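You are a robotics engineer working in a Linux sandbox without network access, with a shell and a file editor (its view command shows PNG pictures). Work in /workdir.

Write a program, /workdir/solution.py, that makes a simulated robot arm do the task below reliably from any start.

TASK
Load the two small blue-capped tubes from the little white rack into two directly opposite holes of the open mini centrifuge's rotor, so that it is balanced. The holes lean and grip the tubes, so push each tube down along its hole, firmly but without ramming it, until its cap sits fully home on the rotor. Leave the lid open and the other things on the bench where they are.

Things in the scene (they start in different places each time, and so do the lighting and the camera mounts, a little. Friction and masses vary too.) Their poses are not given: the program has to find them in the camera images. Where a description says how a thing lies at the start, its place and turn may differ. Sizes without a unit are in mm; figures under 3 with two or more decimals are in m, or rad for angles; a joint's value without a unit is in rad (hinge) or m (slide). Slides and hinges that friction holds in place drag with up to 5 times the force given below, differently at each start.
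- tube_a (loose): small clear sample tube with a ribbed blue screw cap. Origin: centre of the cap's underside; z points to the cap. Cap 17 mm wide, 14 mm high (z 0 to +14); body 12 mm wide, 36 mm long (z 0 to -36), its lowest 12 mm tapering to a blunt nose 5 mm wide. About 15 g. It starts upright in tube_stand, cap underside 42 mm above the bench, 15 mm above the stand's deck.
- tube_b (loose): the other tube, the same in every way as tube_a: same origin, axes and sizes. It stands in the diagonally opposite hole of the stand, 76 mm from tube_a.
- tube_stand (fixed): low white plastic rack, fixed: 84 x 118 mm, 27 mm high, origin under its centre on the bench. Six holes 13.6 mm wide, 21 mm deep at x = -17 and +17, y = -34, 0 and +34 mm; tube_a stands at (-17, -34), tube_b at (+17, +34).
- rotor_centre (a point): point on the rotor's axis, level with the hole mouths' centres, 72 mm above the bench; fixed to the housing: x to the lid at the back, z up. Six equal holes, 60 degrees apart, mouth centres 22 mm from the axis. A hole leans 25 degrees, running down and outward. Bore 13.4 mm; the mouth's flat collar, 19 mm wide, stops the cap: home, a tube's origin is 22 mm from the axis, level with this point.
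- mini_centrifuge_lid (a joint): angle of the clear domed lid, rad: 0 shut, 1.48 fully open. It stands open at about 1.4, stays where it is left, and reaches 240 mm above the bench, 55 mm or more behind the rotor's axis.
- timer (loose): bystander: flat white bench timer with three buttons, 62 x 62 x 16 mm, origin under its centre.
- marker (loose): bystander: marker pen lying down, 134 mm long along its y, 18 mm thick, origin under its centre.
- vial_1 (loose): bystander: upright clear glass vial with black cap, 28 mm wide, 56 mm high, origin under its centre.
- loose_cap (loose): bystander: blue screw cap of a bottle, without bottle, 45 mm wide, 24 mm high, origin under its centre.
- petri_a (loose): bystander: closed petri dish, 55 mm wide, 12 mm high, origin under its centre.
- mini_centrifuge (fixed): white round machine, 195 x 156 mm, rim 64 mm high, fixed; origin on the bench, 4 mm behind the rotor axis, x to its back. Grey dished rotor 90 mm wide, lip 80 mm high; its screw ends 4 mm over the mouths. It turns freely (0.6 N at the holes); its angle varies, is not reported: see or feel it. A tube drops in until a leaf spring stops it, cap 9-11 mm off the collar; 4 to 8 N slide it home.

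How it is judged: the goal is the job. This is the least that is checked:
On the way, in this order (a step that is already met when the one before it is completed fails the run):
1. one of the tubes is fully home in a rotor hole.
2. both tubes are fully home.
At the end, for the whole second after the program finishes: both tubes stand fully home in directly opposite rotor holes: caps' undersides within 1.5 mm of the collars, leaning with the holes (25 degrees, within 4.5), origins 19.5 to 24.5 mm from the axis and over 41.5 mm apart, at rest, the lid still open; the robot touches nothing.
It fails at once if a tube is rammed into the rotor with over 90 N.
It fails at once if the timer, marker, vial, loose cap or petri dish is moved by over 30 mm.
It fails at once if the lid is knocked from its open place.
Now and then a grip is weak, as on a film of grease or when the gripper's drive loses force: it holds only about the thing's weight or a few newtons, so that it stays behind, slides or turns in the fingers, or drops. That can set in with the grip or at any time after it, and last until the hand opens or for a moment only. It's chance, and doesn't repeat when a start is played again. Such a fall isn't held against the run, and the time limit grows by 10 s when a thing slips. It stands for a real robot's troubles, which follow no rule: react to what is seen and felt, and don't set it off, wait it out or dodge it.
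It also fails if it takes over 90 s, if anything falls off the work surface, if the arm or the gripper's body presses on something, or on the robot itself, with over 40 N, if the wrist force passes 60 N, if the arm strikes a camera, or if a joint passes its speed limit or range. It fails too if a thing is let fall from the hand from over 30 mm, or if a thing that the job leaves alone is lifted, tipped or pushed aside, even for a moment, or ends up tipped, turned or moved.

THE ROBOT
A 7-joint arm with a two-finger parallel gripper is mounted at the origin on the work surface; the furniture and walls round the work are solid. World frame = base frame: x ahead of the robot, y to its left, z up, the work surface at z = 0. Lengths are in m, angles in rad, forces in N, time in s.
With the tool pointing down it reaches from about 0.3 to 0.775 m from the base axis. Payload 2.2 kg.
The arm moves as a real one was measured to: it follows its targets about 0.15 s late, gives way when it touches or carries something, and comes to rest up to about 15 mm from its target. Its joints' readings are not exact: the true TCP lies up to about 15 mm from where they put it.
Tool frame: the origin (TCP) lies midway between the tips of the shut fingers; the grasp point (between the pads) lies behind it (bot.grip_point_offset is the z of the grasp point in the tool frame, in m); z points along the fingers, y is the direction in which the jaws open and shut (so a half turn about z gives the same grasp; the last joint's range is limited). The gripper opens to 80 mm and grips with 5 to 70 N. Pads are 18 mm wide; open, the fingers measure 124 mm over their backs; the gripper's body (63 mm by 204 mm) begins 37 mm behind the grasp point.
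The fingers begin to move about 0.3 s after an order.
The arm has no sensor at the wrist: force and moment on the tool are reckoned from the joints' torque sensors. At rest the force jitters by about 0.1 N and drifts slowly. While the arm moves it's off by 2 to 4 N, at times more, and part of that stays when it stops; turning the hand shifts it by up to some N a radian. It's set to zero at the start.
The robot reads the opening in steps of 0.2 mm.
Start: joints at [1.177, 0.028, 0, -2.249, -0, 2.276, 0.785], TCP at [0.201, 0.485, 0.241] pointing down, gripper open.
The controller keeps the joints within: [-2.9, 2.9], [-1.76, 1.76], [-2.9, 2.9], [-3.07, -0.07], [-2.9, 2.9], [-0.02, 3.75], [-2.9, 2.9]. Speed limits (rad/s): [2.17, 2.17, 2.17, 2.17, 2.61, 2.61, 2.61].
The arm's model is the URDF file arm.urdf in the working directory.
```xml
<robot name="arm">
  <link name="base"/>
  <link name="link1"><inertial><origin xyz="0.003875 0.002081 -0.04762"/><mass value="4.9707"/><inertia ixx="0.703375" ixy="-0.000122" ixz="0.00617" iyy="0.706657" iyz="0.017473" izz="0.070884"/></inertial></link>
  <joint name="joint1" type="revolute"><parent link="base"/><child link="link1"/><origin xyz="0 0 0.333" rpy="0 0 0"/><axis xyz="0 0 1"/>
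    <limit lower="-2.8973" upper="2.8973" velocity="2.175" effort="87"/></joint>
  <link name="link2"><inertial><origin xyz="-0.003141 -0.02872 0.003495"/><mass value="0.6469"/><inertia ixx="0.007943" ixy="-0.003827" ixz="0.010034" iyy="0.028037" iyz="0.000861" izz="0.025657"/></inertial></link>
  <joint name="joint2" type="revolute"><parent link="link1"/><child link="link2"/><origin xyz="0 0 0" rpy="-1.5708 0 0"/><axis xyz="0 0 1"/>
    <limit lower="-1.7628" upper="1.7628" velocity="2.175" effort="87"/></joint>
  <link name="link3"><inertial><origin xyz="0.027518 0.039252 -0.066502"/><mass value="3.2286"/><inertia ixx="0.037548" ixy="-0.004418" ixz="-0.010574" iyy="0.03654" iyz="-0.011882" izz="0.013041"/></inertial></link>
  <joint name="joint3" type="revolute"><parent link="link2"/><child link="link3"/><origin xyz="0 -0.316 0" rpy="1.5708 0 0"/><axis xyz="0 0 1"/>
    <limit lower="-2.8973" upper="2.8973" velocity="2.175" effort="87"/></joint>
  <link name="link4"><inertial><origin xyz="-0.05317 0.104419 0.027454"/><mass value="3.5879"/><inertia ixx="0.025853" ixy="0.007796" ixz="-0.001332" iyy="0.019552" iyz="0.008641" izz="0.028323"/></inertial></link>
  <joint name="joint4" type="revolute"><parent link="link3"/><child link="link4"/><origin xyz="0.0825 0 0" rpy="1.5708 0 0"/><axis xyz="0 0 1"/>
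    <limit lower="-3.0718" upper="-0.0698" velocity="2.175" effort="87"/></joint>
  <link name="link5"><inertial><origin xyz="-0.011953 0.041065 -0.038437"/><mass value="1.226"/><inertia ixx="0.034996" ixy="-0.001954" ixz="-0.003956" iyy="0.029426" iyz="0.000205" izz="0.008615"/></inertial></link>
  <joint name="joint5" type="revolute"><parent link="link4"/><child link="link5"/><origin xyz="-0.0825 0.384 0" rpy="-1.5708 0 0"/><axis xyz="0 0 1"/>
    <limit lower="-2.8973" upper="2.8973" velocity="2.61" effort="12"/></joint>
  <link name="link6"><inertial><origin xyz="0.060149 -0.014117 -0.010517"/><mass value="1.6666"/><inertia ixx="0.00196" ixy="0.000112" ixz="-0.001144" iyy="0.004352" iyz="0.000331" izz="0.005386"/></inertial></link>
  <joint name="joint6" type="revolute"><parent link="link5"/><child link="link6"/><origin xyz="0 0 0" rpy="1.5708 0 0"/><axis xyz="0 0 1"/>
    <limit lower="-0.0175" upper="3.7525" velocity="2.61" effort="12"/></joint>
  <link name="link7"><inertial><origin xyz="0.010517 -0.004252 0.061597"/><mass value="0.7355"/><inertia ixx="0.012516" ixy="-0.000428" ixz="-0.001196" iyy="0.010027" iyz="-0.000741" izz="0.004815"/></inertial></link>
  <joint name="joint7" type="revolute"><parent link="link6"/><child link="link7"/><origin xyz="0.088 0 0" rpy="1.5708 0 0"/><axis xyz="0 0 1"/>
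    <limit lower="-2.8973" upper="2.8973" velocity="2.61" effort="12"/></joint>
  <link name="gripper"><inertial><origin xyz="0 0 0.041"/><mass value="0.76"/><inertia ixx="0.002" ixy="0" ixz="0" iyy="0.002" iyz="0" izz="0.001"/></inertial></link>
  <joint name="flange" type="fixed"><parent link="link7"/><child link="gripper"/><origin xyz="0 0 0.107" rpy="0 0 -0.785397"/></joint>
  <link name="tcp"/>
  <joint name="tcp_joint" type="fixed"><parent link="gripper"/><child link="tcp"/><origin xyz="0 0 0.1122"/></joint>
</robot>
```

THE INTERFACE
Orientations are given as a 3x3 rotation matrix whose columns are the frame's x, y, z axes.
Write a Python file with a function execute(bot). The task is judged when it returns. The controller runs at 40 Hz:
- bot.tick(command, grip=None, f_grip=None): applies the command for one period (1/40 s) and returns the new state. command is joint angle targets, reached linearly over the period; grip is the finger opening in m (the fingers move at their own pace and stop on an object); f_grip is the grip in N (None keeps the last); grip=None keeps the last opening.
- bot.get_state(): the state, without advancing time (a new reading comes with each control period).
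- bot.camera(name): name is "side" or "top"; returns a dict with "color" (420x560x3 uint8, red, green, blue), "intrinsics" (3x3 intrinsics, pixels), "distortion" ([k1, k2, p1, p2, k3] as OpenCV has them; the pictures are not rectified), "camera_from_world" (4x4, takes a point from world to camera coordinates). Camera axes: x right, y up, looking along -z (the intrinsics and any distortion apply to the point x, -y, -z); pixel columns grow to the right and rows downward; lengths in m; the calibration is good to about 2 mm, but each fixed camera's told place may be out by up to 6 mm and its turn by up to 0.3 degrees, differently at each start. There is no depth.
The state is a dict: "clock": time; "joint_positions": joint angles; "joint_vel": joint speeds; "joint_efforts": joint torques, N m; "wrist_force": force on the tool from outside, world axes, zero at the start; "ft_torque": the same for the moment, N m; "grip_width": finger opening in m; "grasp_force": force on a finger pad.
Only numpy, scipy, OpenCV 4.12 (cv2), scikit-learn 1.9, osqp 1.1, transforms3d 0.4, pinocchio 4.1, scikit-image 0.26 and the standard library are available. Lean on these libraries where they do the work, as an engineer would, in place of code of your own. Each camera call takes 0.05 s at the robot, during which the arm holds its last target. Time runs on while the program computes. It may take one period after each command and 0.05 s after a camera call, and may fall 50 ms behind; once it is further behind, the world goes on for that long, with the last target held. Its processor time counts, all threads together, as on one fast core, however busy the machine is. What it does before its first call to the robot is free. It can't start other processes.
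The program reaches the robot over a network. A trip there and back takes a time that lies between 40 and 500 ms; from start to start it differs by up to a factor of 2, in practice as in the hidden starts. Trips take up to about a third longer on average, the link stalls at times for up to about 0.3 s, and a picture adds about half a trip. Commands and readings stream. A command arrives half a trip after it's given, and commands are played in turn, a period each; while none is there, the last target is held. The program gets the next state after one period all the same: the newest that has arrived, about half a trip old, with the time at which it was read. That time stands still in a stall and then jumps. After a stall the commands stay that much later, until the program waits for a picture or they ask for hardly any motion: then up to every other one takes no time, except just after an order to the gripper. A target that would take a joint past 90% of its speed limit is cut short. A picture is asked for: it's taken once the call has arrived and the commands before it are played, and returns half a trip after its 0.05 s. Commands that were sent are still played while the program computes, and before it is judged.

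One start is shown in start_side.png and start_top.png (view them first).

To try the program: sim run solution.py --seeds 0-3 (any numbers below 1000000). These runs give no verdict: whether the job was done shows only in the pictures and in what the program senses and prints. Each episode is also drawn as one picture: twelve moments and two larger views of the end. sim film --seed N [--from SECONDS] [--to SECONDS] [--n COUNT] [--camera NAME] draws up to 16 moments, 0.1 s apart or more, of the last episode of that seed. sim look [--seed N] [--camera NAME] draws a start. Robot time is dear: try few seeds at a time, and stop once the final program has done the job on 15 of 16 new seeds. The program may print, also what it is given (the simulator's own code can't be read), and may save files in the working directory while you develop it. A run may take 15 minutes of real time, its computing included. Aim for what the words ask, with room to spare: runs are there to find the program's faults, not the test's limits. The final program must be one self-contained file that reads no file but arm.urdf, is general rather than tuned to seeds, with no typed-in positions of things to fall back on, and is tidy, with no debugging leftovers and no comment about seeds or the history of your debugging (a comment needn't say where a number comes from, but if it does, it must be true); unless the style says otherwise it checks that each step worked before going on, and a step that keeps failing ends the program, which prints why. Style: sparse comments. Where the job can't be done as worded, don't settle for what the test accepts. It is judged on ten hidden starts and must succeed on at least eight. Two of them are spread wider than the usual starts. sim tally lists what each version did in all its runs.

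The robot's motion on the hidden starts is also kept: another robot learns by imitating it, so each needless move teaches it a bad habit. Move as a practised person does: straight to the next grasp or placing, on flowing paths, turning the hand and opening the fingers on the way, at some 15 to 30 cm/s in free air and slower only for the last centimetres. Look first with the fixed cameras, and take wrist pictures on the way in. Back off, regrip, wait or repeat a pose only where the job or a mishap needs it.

View /workdir/start_side.png

View /workdir/start_top.png

```bash
cd /workdir; ls -la; sim --help; sim run --help; sim look --help; sim film --help; nproc; python3 -V
```

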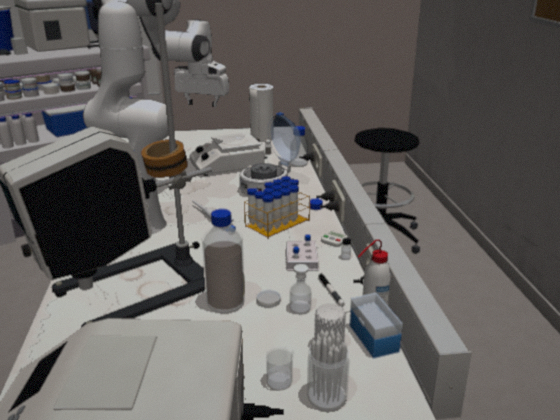

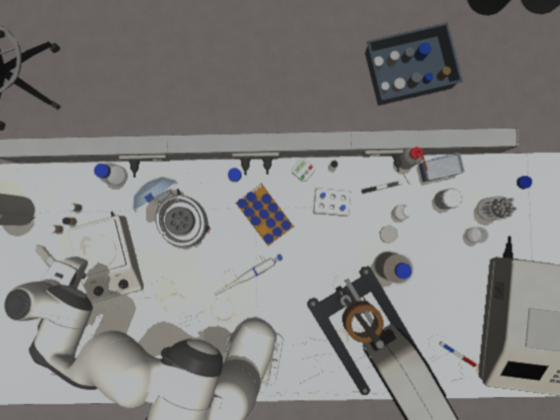

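```text
total 648
drwxr-xr-x  3 agent agent   4096 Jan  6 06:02 .
drwxr-xr-x 23 root  root    4096 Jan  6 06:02 ..
-rw-r--r--  1 agent agent   3571 Jan  1  1970 arm.urdf
drwxr-xr-x  2 agent agent   4096 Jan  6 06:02 pics
-rw-r--r--  1 agent agent 381062 Jan  1  1970 start_side.png
-rw-r--r--  1 agent agent 260812 Jan  1  1970 start_top.png
usage: sim [-h] {run,look,film,tally} ...

positional arguments:
  {run,look,film,tally}

options:
  -h, --help            show this help message and exit
usage: sim run [-h] [--seeds SEEDS] [--film] program

positional arguments:
  program

options:
  -h, --help     show this help message and exit
  --seeds SEEDS
  --film
usage: sim look [-h] [--seed SEED] [--camera CAMERA]

options:
  -h, --help       show this help message and exit
  --seed SEED
  --camera CAMERA
usage: sim film [-h] [--seed SEED] [--from START] [--to STOP] [--n N]
                [--camera CAMERA]

options:
  -h, --help       show this help message and exit
  --seed SEED
  --from START
  --to STOP
  --n N
  --camera CAMERA
4
Python 3.13.15
```

```bash
cd /workdir; mkdir -p dev data; cat > dev/probe.py <<'E'
import numpy as np, pickle, time, os
def execute(bot):
    out={'top':[], 'side':[]}
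    s=bot.get_state(); print(s, bot.grip_point_offset, [a for a in dir(bot) if a[0]!='_'])
    for i in range(4):
        for n in ('top','side'):
            c=bot.camera(n); out[n].append(c); print(n, bot.get_state()['clock'])
    for n in out:
        c=out[n][0]; print(n,{k:v for k,v in c.items() if k!='color'})
    k=len([f for f in os.listdir('data') if f.startswith('p')])
    pickle.dump(out,open('data/p%d.pkl'%time.time_ns(),'wb'))
E
time sim run dev/probe.py --seeds 0; ls data pics; sim look --seed 1; sim tally
```

```text
seed 0: ran (2.87 s)
  peaks (forces smoothed over 0.04 s; joint_speed as a share of its limit): {'wrist_N': 0.08, 'joint_speed': 0.0}
  printed:
    {'clock': 0.0, 'joint_positions': array([ 1.17689837e+00,  3.19302113e-02,  1.03207762e-04, -2.24840793e+00,
           -5.44517403e-08,  2.27643995e+00,  7.85403139e-01]), 'joint_vel': array([-0.00160051, -0.00107618, -0.00150844, -0.0001435 ,  0.00066639,
            0.002372  ,  0.00021029]), 'joint_efforts': array([-6.69063277e-03, -3.03455716e+01,  4.49786503e-02,  2.14363535e+01,
            4.71135931e-01,  2.44185948e+00, -8.89289056e-02]), 'wrist_force': array([0., 0., 0.]), 'ft_torque': array([-0.00189632, -0.00122661, -0.00285237]), 'grasp_force': 0.0, 'grip_width': 0.080605} -0.0088 ['IKError', 'camera', 'get_state', 'grip_point_offset', 'tick']
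    top 0.15
    side 0.3417
    top 0.5417
    side 0.7333
    top 0.9333
    side 1.125
    top 1.325
    side 1.5167
    top {'intrinsics': array([[482.7099071 ,   0.        , 285.3571055 ],
           [  0.        , 482.7099071 , 204.07084361],
           [  0.        ,   0.        ,   1.        ]]), 'distortion': array([-0.00768088,  0.        ,  0.        ,  0.        ,  0.        ]), 'camera_from_world': array([[ 2.68507424e-03, -9.99995482e-01,  1.35166393e-03,
            -9.82097479e-02],
           [ 9.97827619e-01,  2.76822136e-03,  6.58208105e-02,
            -4.64457157e-01],
           [-6.58242548e-02,  1.17199384e-03,  9.97830544e-01,
            -1.55219599e+00],
           [ 0.00000000e+00,  0.00000000e+00,  0.00000000e+00,
             1.00000000e+00]])}
    side {'intrinsics': array([[573.12998707,   0.        , 287.59770569],
           [  0.        , 573.12998707, 210.76054339],
           [  0.        ,   0.        ,   1.        ]]), 'distortion': array([0.03148379, 0.        , 0.        , 0.        , 0.        ]), 'camera_from_world': array([[ 0.98560455, -0.16775316, -0.02103703, -0.45484701],
           [ 0.09147627,  0.42448833,  0.90080061, -0.05641767],
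           [-0.14218217, -0.88975757,  0.43372307, -1.72555375],
           [ 0.        ,  0.        ,  0.        ,  1.        ]])}
1 run
data:
p1799215698662390146.pkl

pics:
picture: /workdir/pics/look_1.png
version 1, dev/probe.py: 1 runs, on seeds 0; peak wrist force 0 N, highest fall 0 mm, largest shift of a thing to be left alone 0 mm
The program as it stands hasn't run.

real	0m32.483s
user	0m0.071s
sys	0m0.025s
```

```bash
cd /workdir; ls -la data pics; cat > dev/v0.py <<'E'
import pickle,glob,cv2,numpy as np
d=pickle.load(open(sorted(glob.glob('data/p*.pkl'))[0],'rb'))
for n in d:
    T=np.linalg.inv(d[n][0]['camera_from_world']); print(n,T[:3,3])
    a=np.array([c['color'] for c in d[n]]).astype(float); print(a.std(0,ddof=1).mean())
    cv2.imwrite(f'pics/{n}0.png',cv2.resize(a.mean(0)[:,:,::-1].astype(np.uint8),None,fx=2.5,fy=2.5,interpolation=cv2.INTER_CUBIC))
print(cv2.imread('pics/look_1.png').shape)
E
python3 dev/v0.py
```

View /workdir/pics/look_1.png

View /workdir/pics/top0.png

View /workdir/pics/side0.png

```text
data:
total 5524
drwxr-xr-x 2 agent agent    4096 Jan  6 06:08 .
drwxr-xr-x 5 agent agent    4096 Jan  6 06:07 ..
-rw-r--r-- 1 agent agent 5648177 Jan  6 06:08 p1799215698662390146.pkl

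pics:
total 376
drwxr-xr-x 2 agent agent   4096 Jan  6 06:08 .
drwxr-xr-x 5 agent agent   4096 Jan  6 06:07 ..
-rw-r--r-- 1 agent agent 376553 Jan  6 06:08 look_1.png
top [ 0.36153973 -0.09510442  1.57953226]
0.4394957404799964
side [ 0.20811718 -1.58767789  0.78966491]
1.9632872802476162
(420, 560, 3)
```

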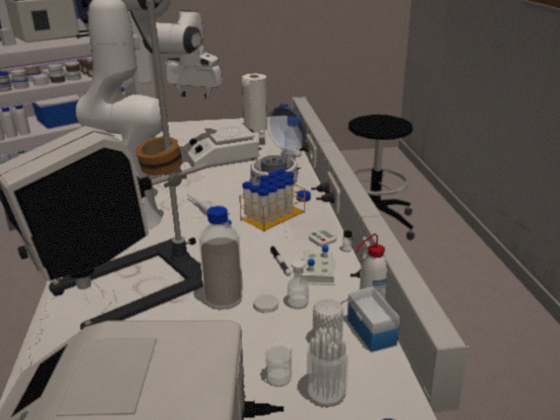

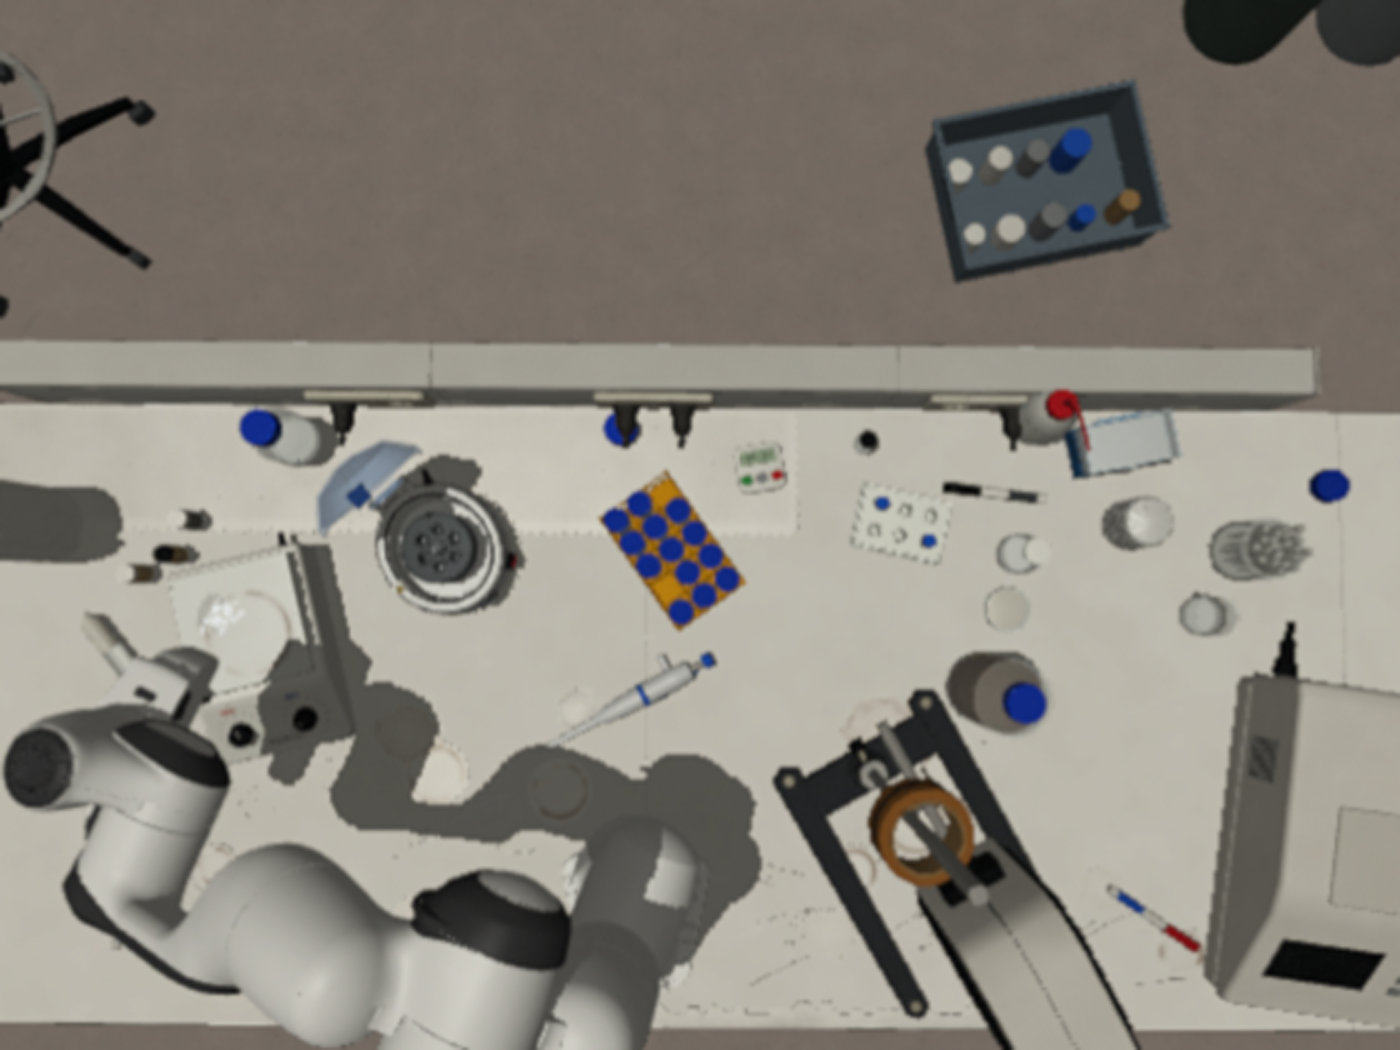

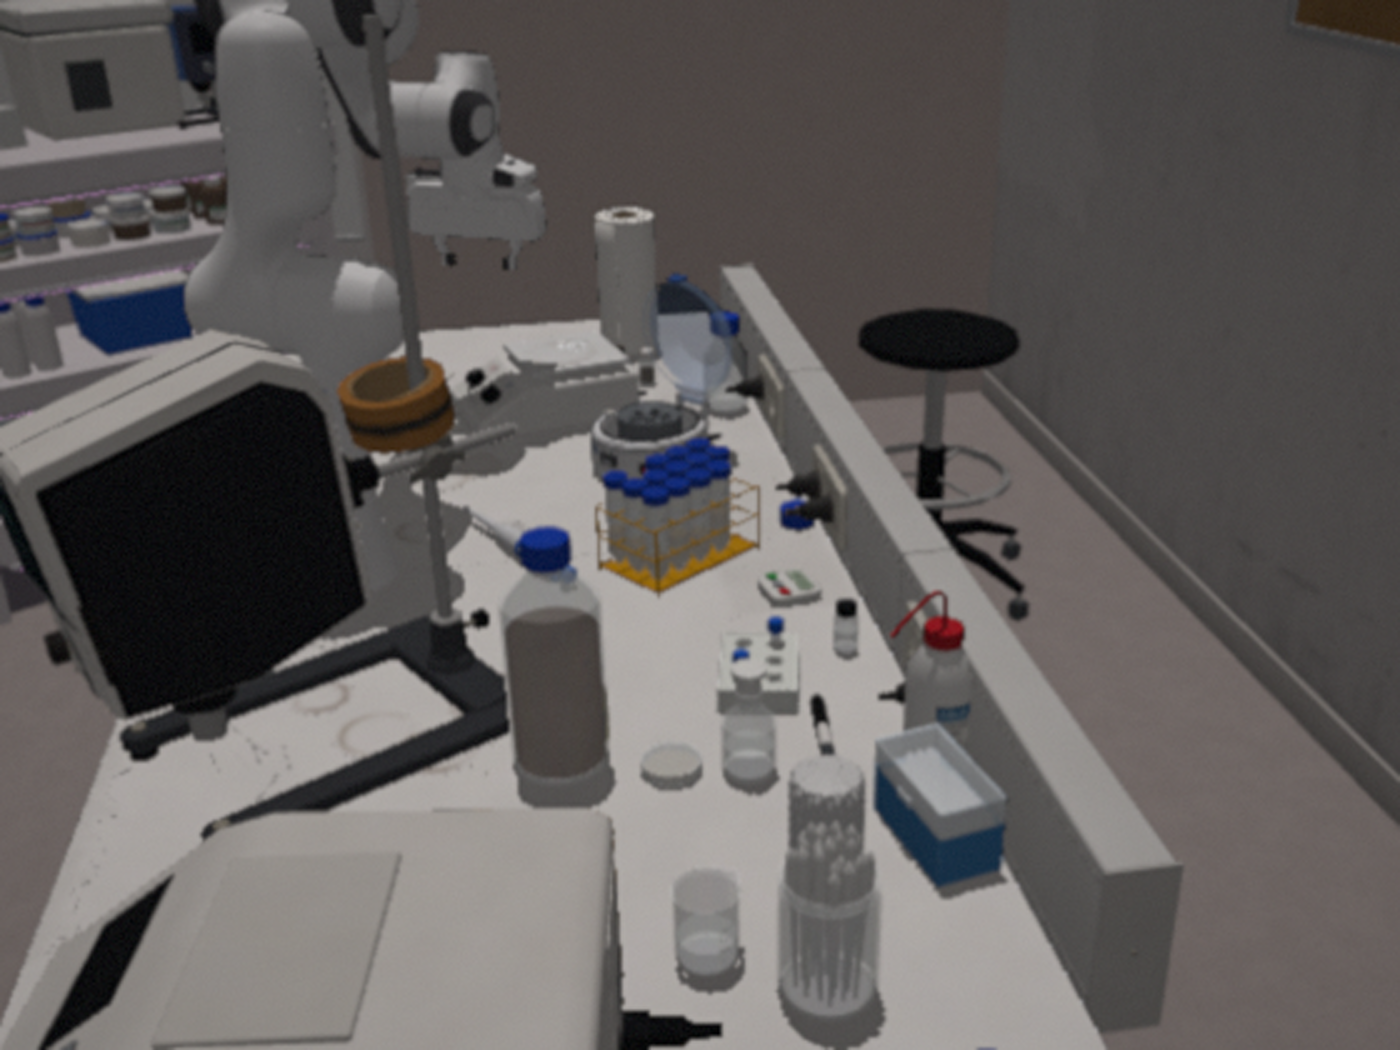

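```bash
cd /workdir; mkdir -p looks; time (for s in 1 2 3 4 5 6 7 8 9 10 11 12; do f=$(sim look --seed $s --camera top | sed 's/picture: //'); cp $f looks/top_$s.png; done); ls pics; python3 -c "
import cv2,numpy as np
im=[cv2.resize(cv2.imread(f'looks/top_{s}.png')[120:330,60:460],None,fx=1.6,fy=1.6,interpolation=cv2.INTER_CUBIC) for s in range(1,13)]
cv2.imwrite('pics/m.png',np.vstack([np.hstack(im[i:i+3]) for i in range(0,12,3)]))"
```

View /workdir/pics/m.png

```text
look_1.png
look_10.png
look_11.png
look_12.png
look_13.png
look_2.png
look_3.png
look_4.png
look_5.png
look_6.png
look_7.png
look_8.png
look_9.png
side0.png
top0.png

real	2m16.139s
user	0m0.928s
sys	0m0.524s
```

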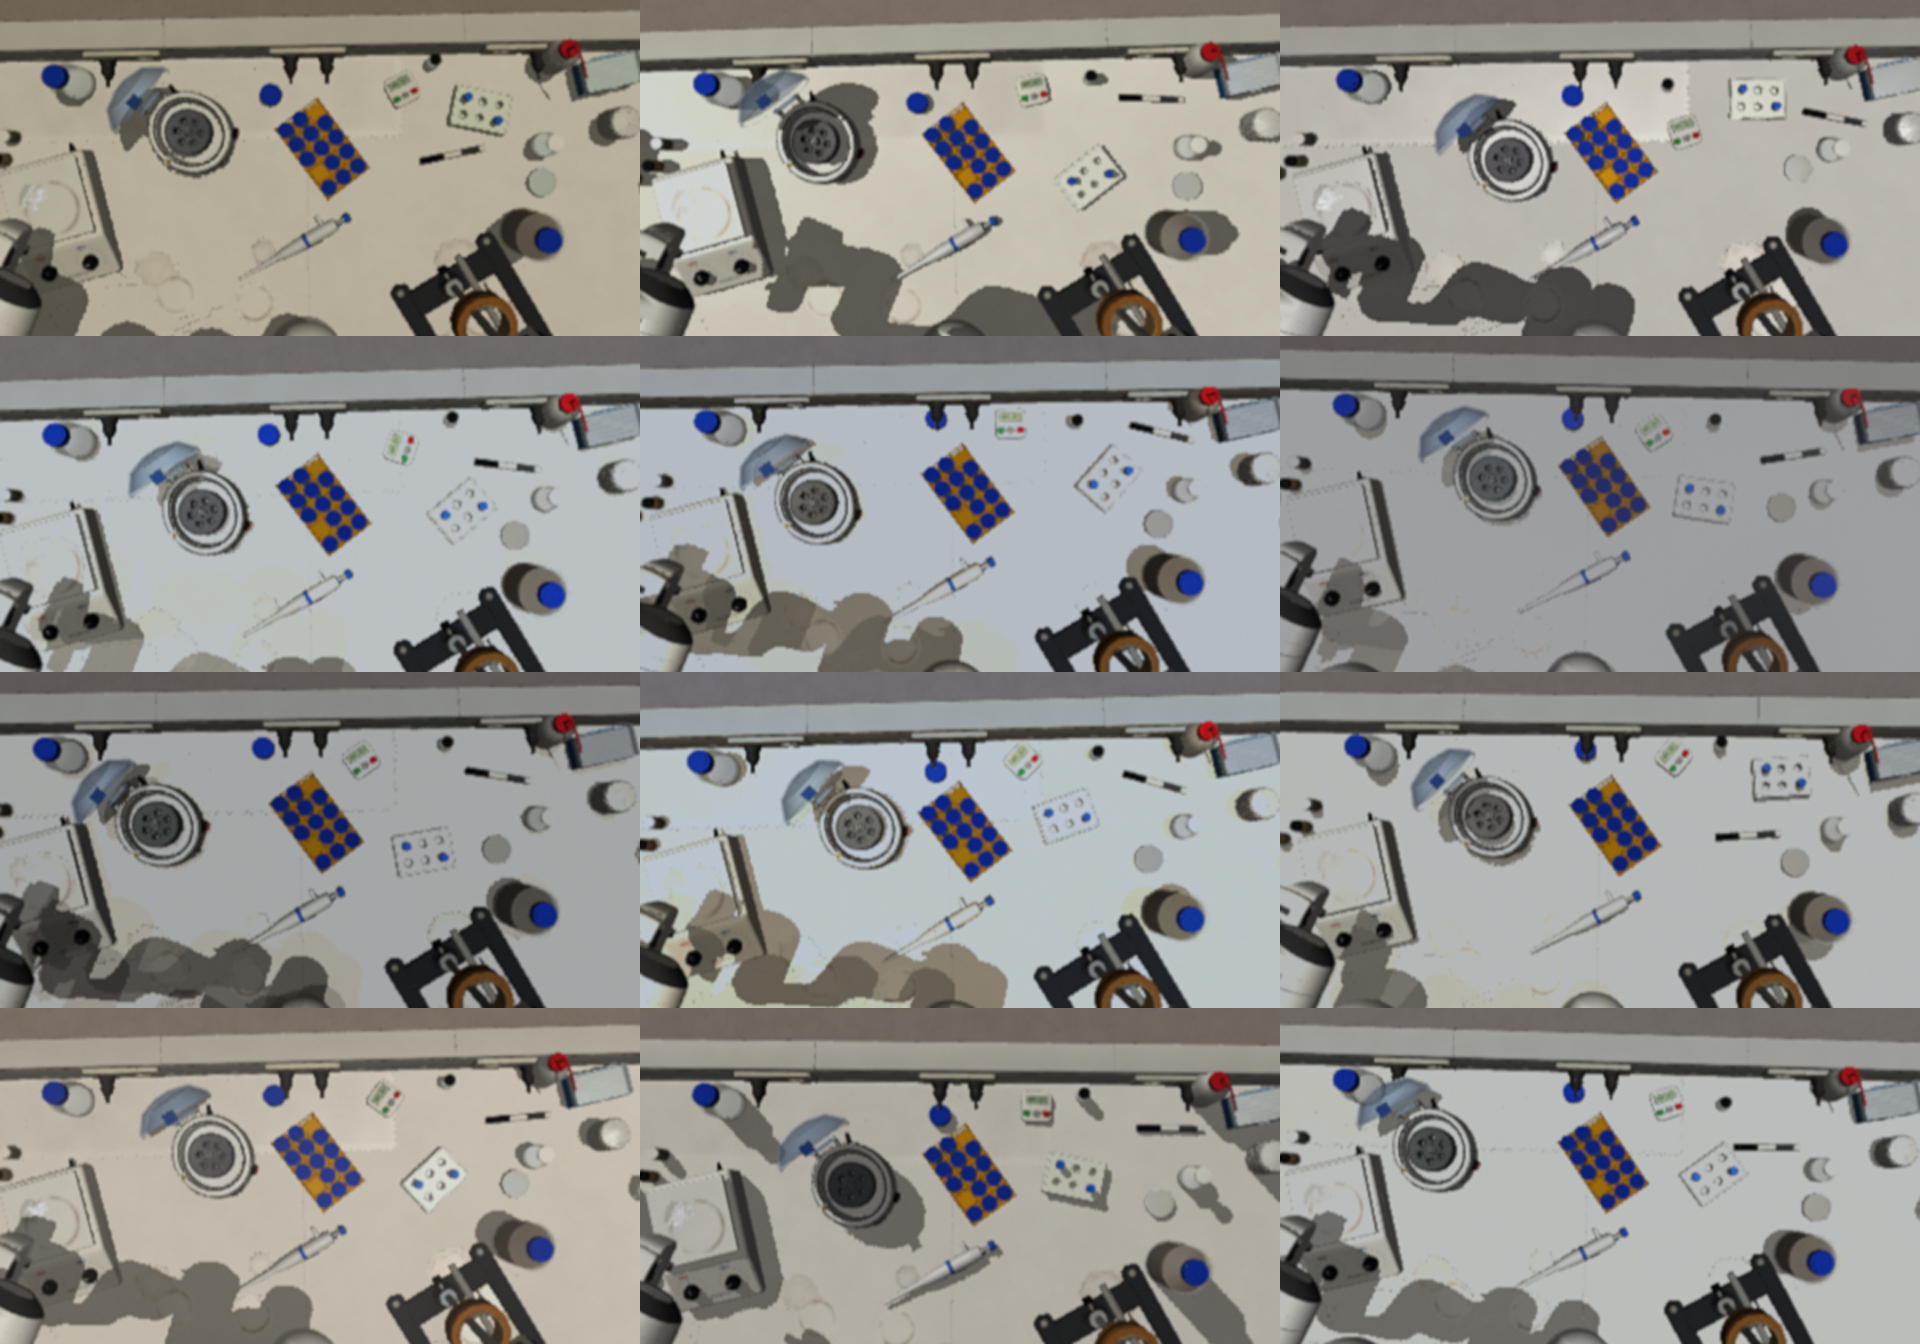

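```bash
cd /workdir; cat > dev/v1.py <<'E'
import cv2,numpy as np
C=[(186,132),(813,141),(1505,160),(201,511),(813,501),(1491,478),(157,824),(858,826),(1486,819),(207,1155),(848,1184),(1430,1149)]
im=[]
for i,(u,v) in enumerate(C):
    u=int((u%640)/1.6+60);v=int((v%336)/1.6+120)
    a=cv2.imread(f'looks/top_{i+1}.png')[v-24:v+24,u-24:u+24]
    a=(255*(a/ a.max())**.7).astype(np.uint8)
    im.append(cv2.resize(a,None,fx=9,fy=9,interpolation=cv2.INTER_CUBIC))
cv2.imwrite('pics/m.png',np.vstack([np.hstack(im[i:i+4]) for i in range(0,12,4)]))
E
python3 dev/v1.py
```

View /workdir/pics/m.png

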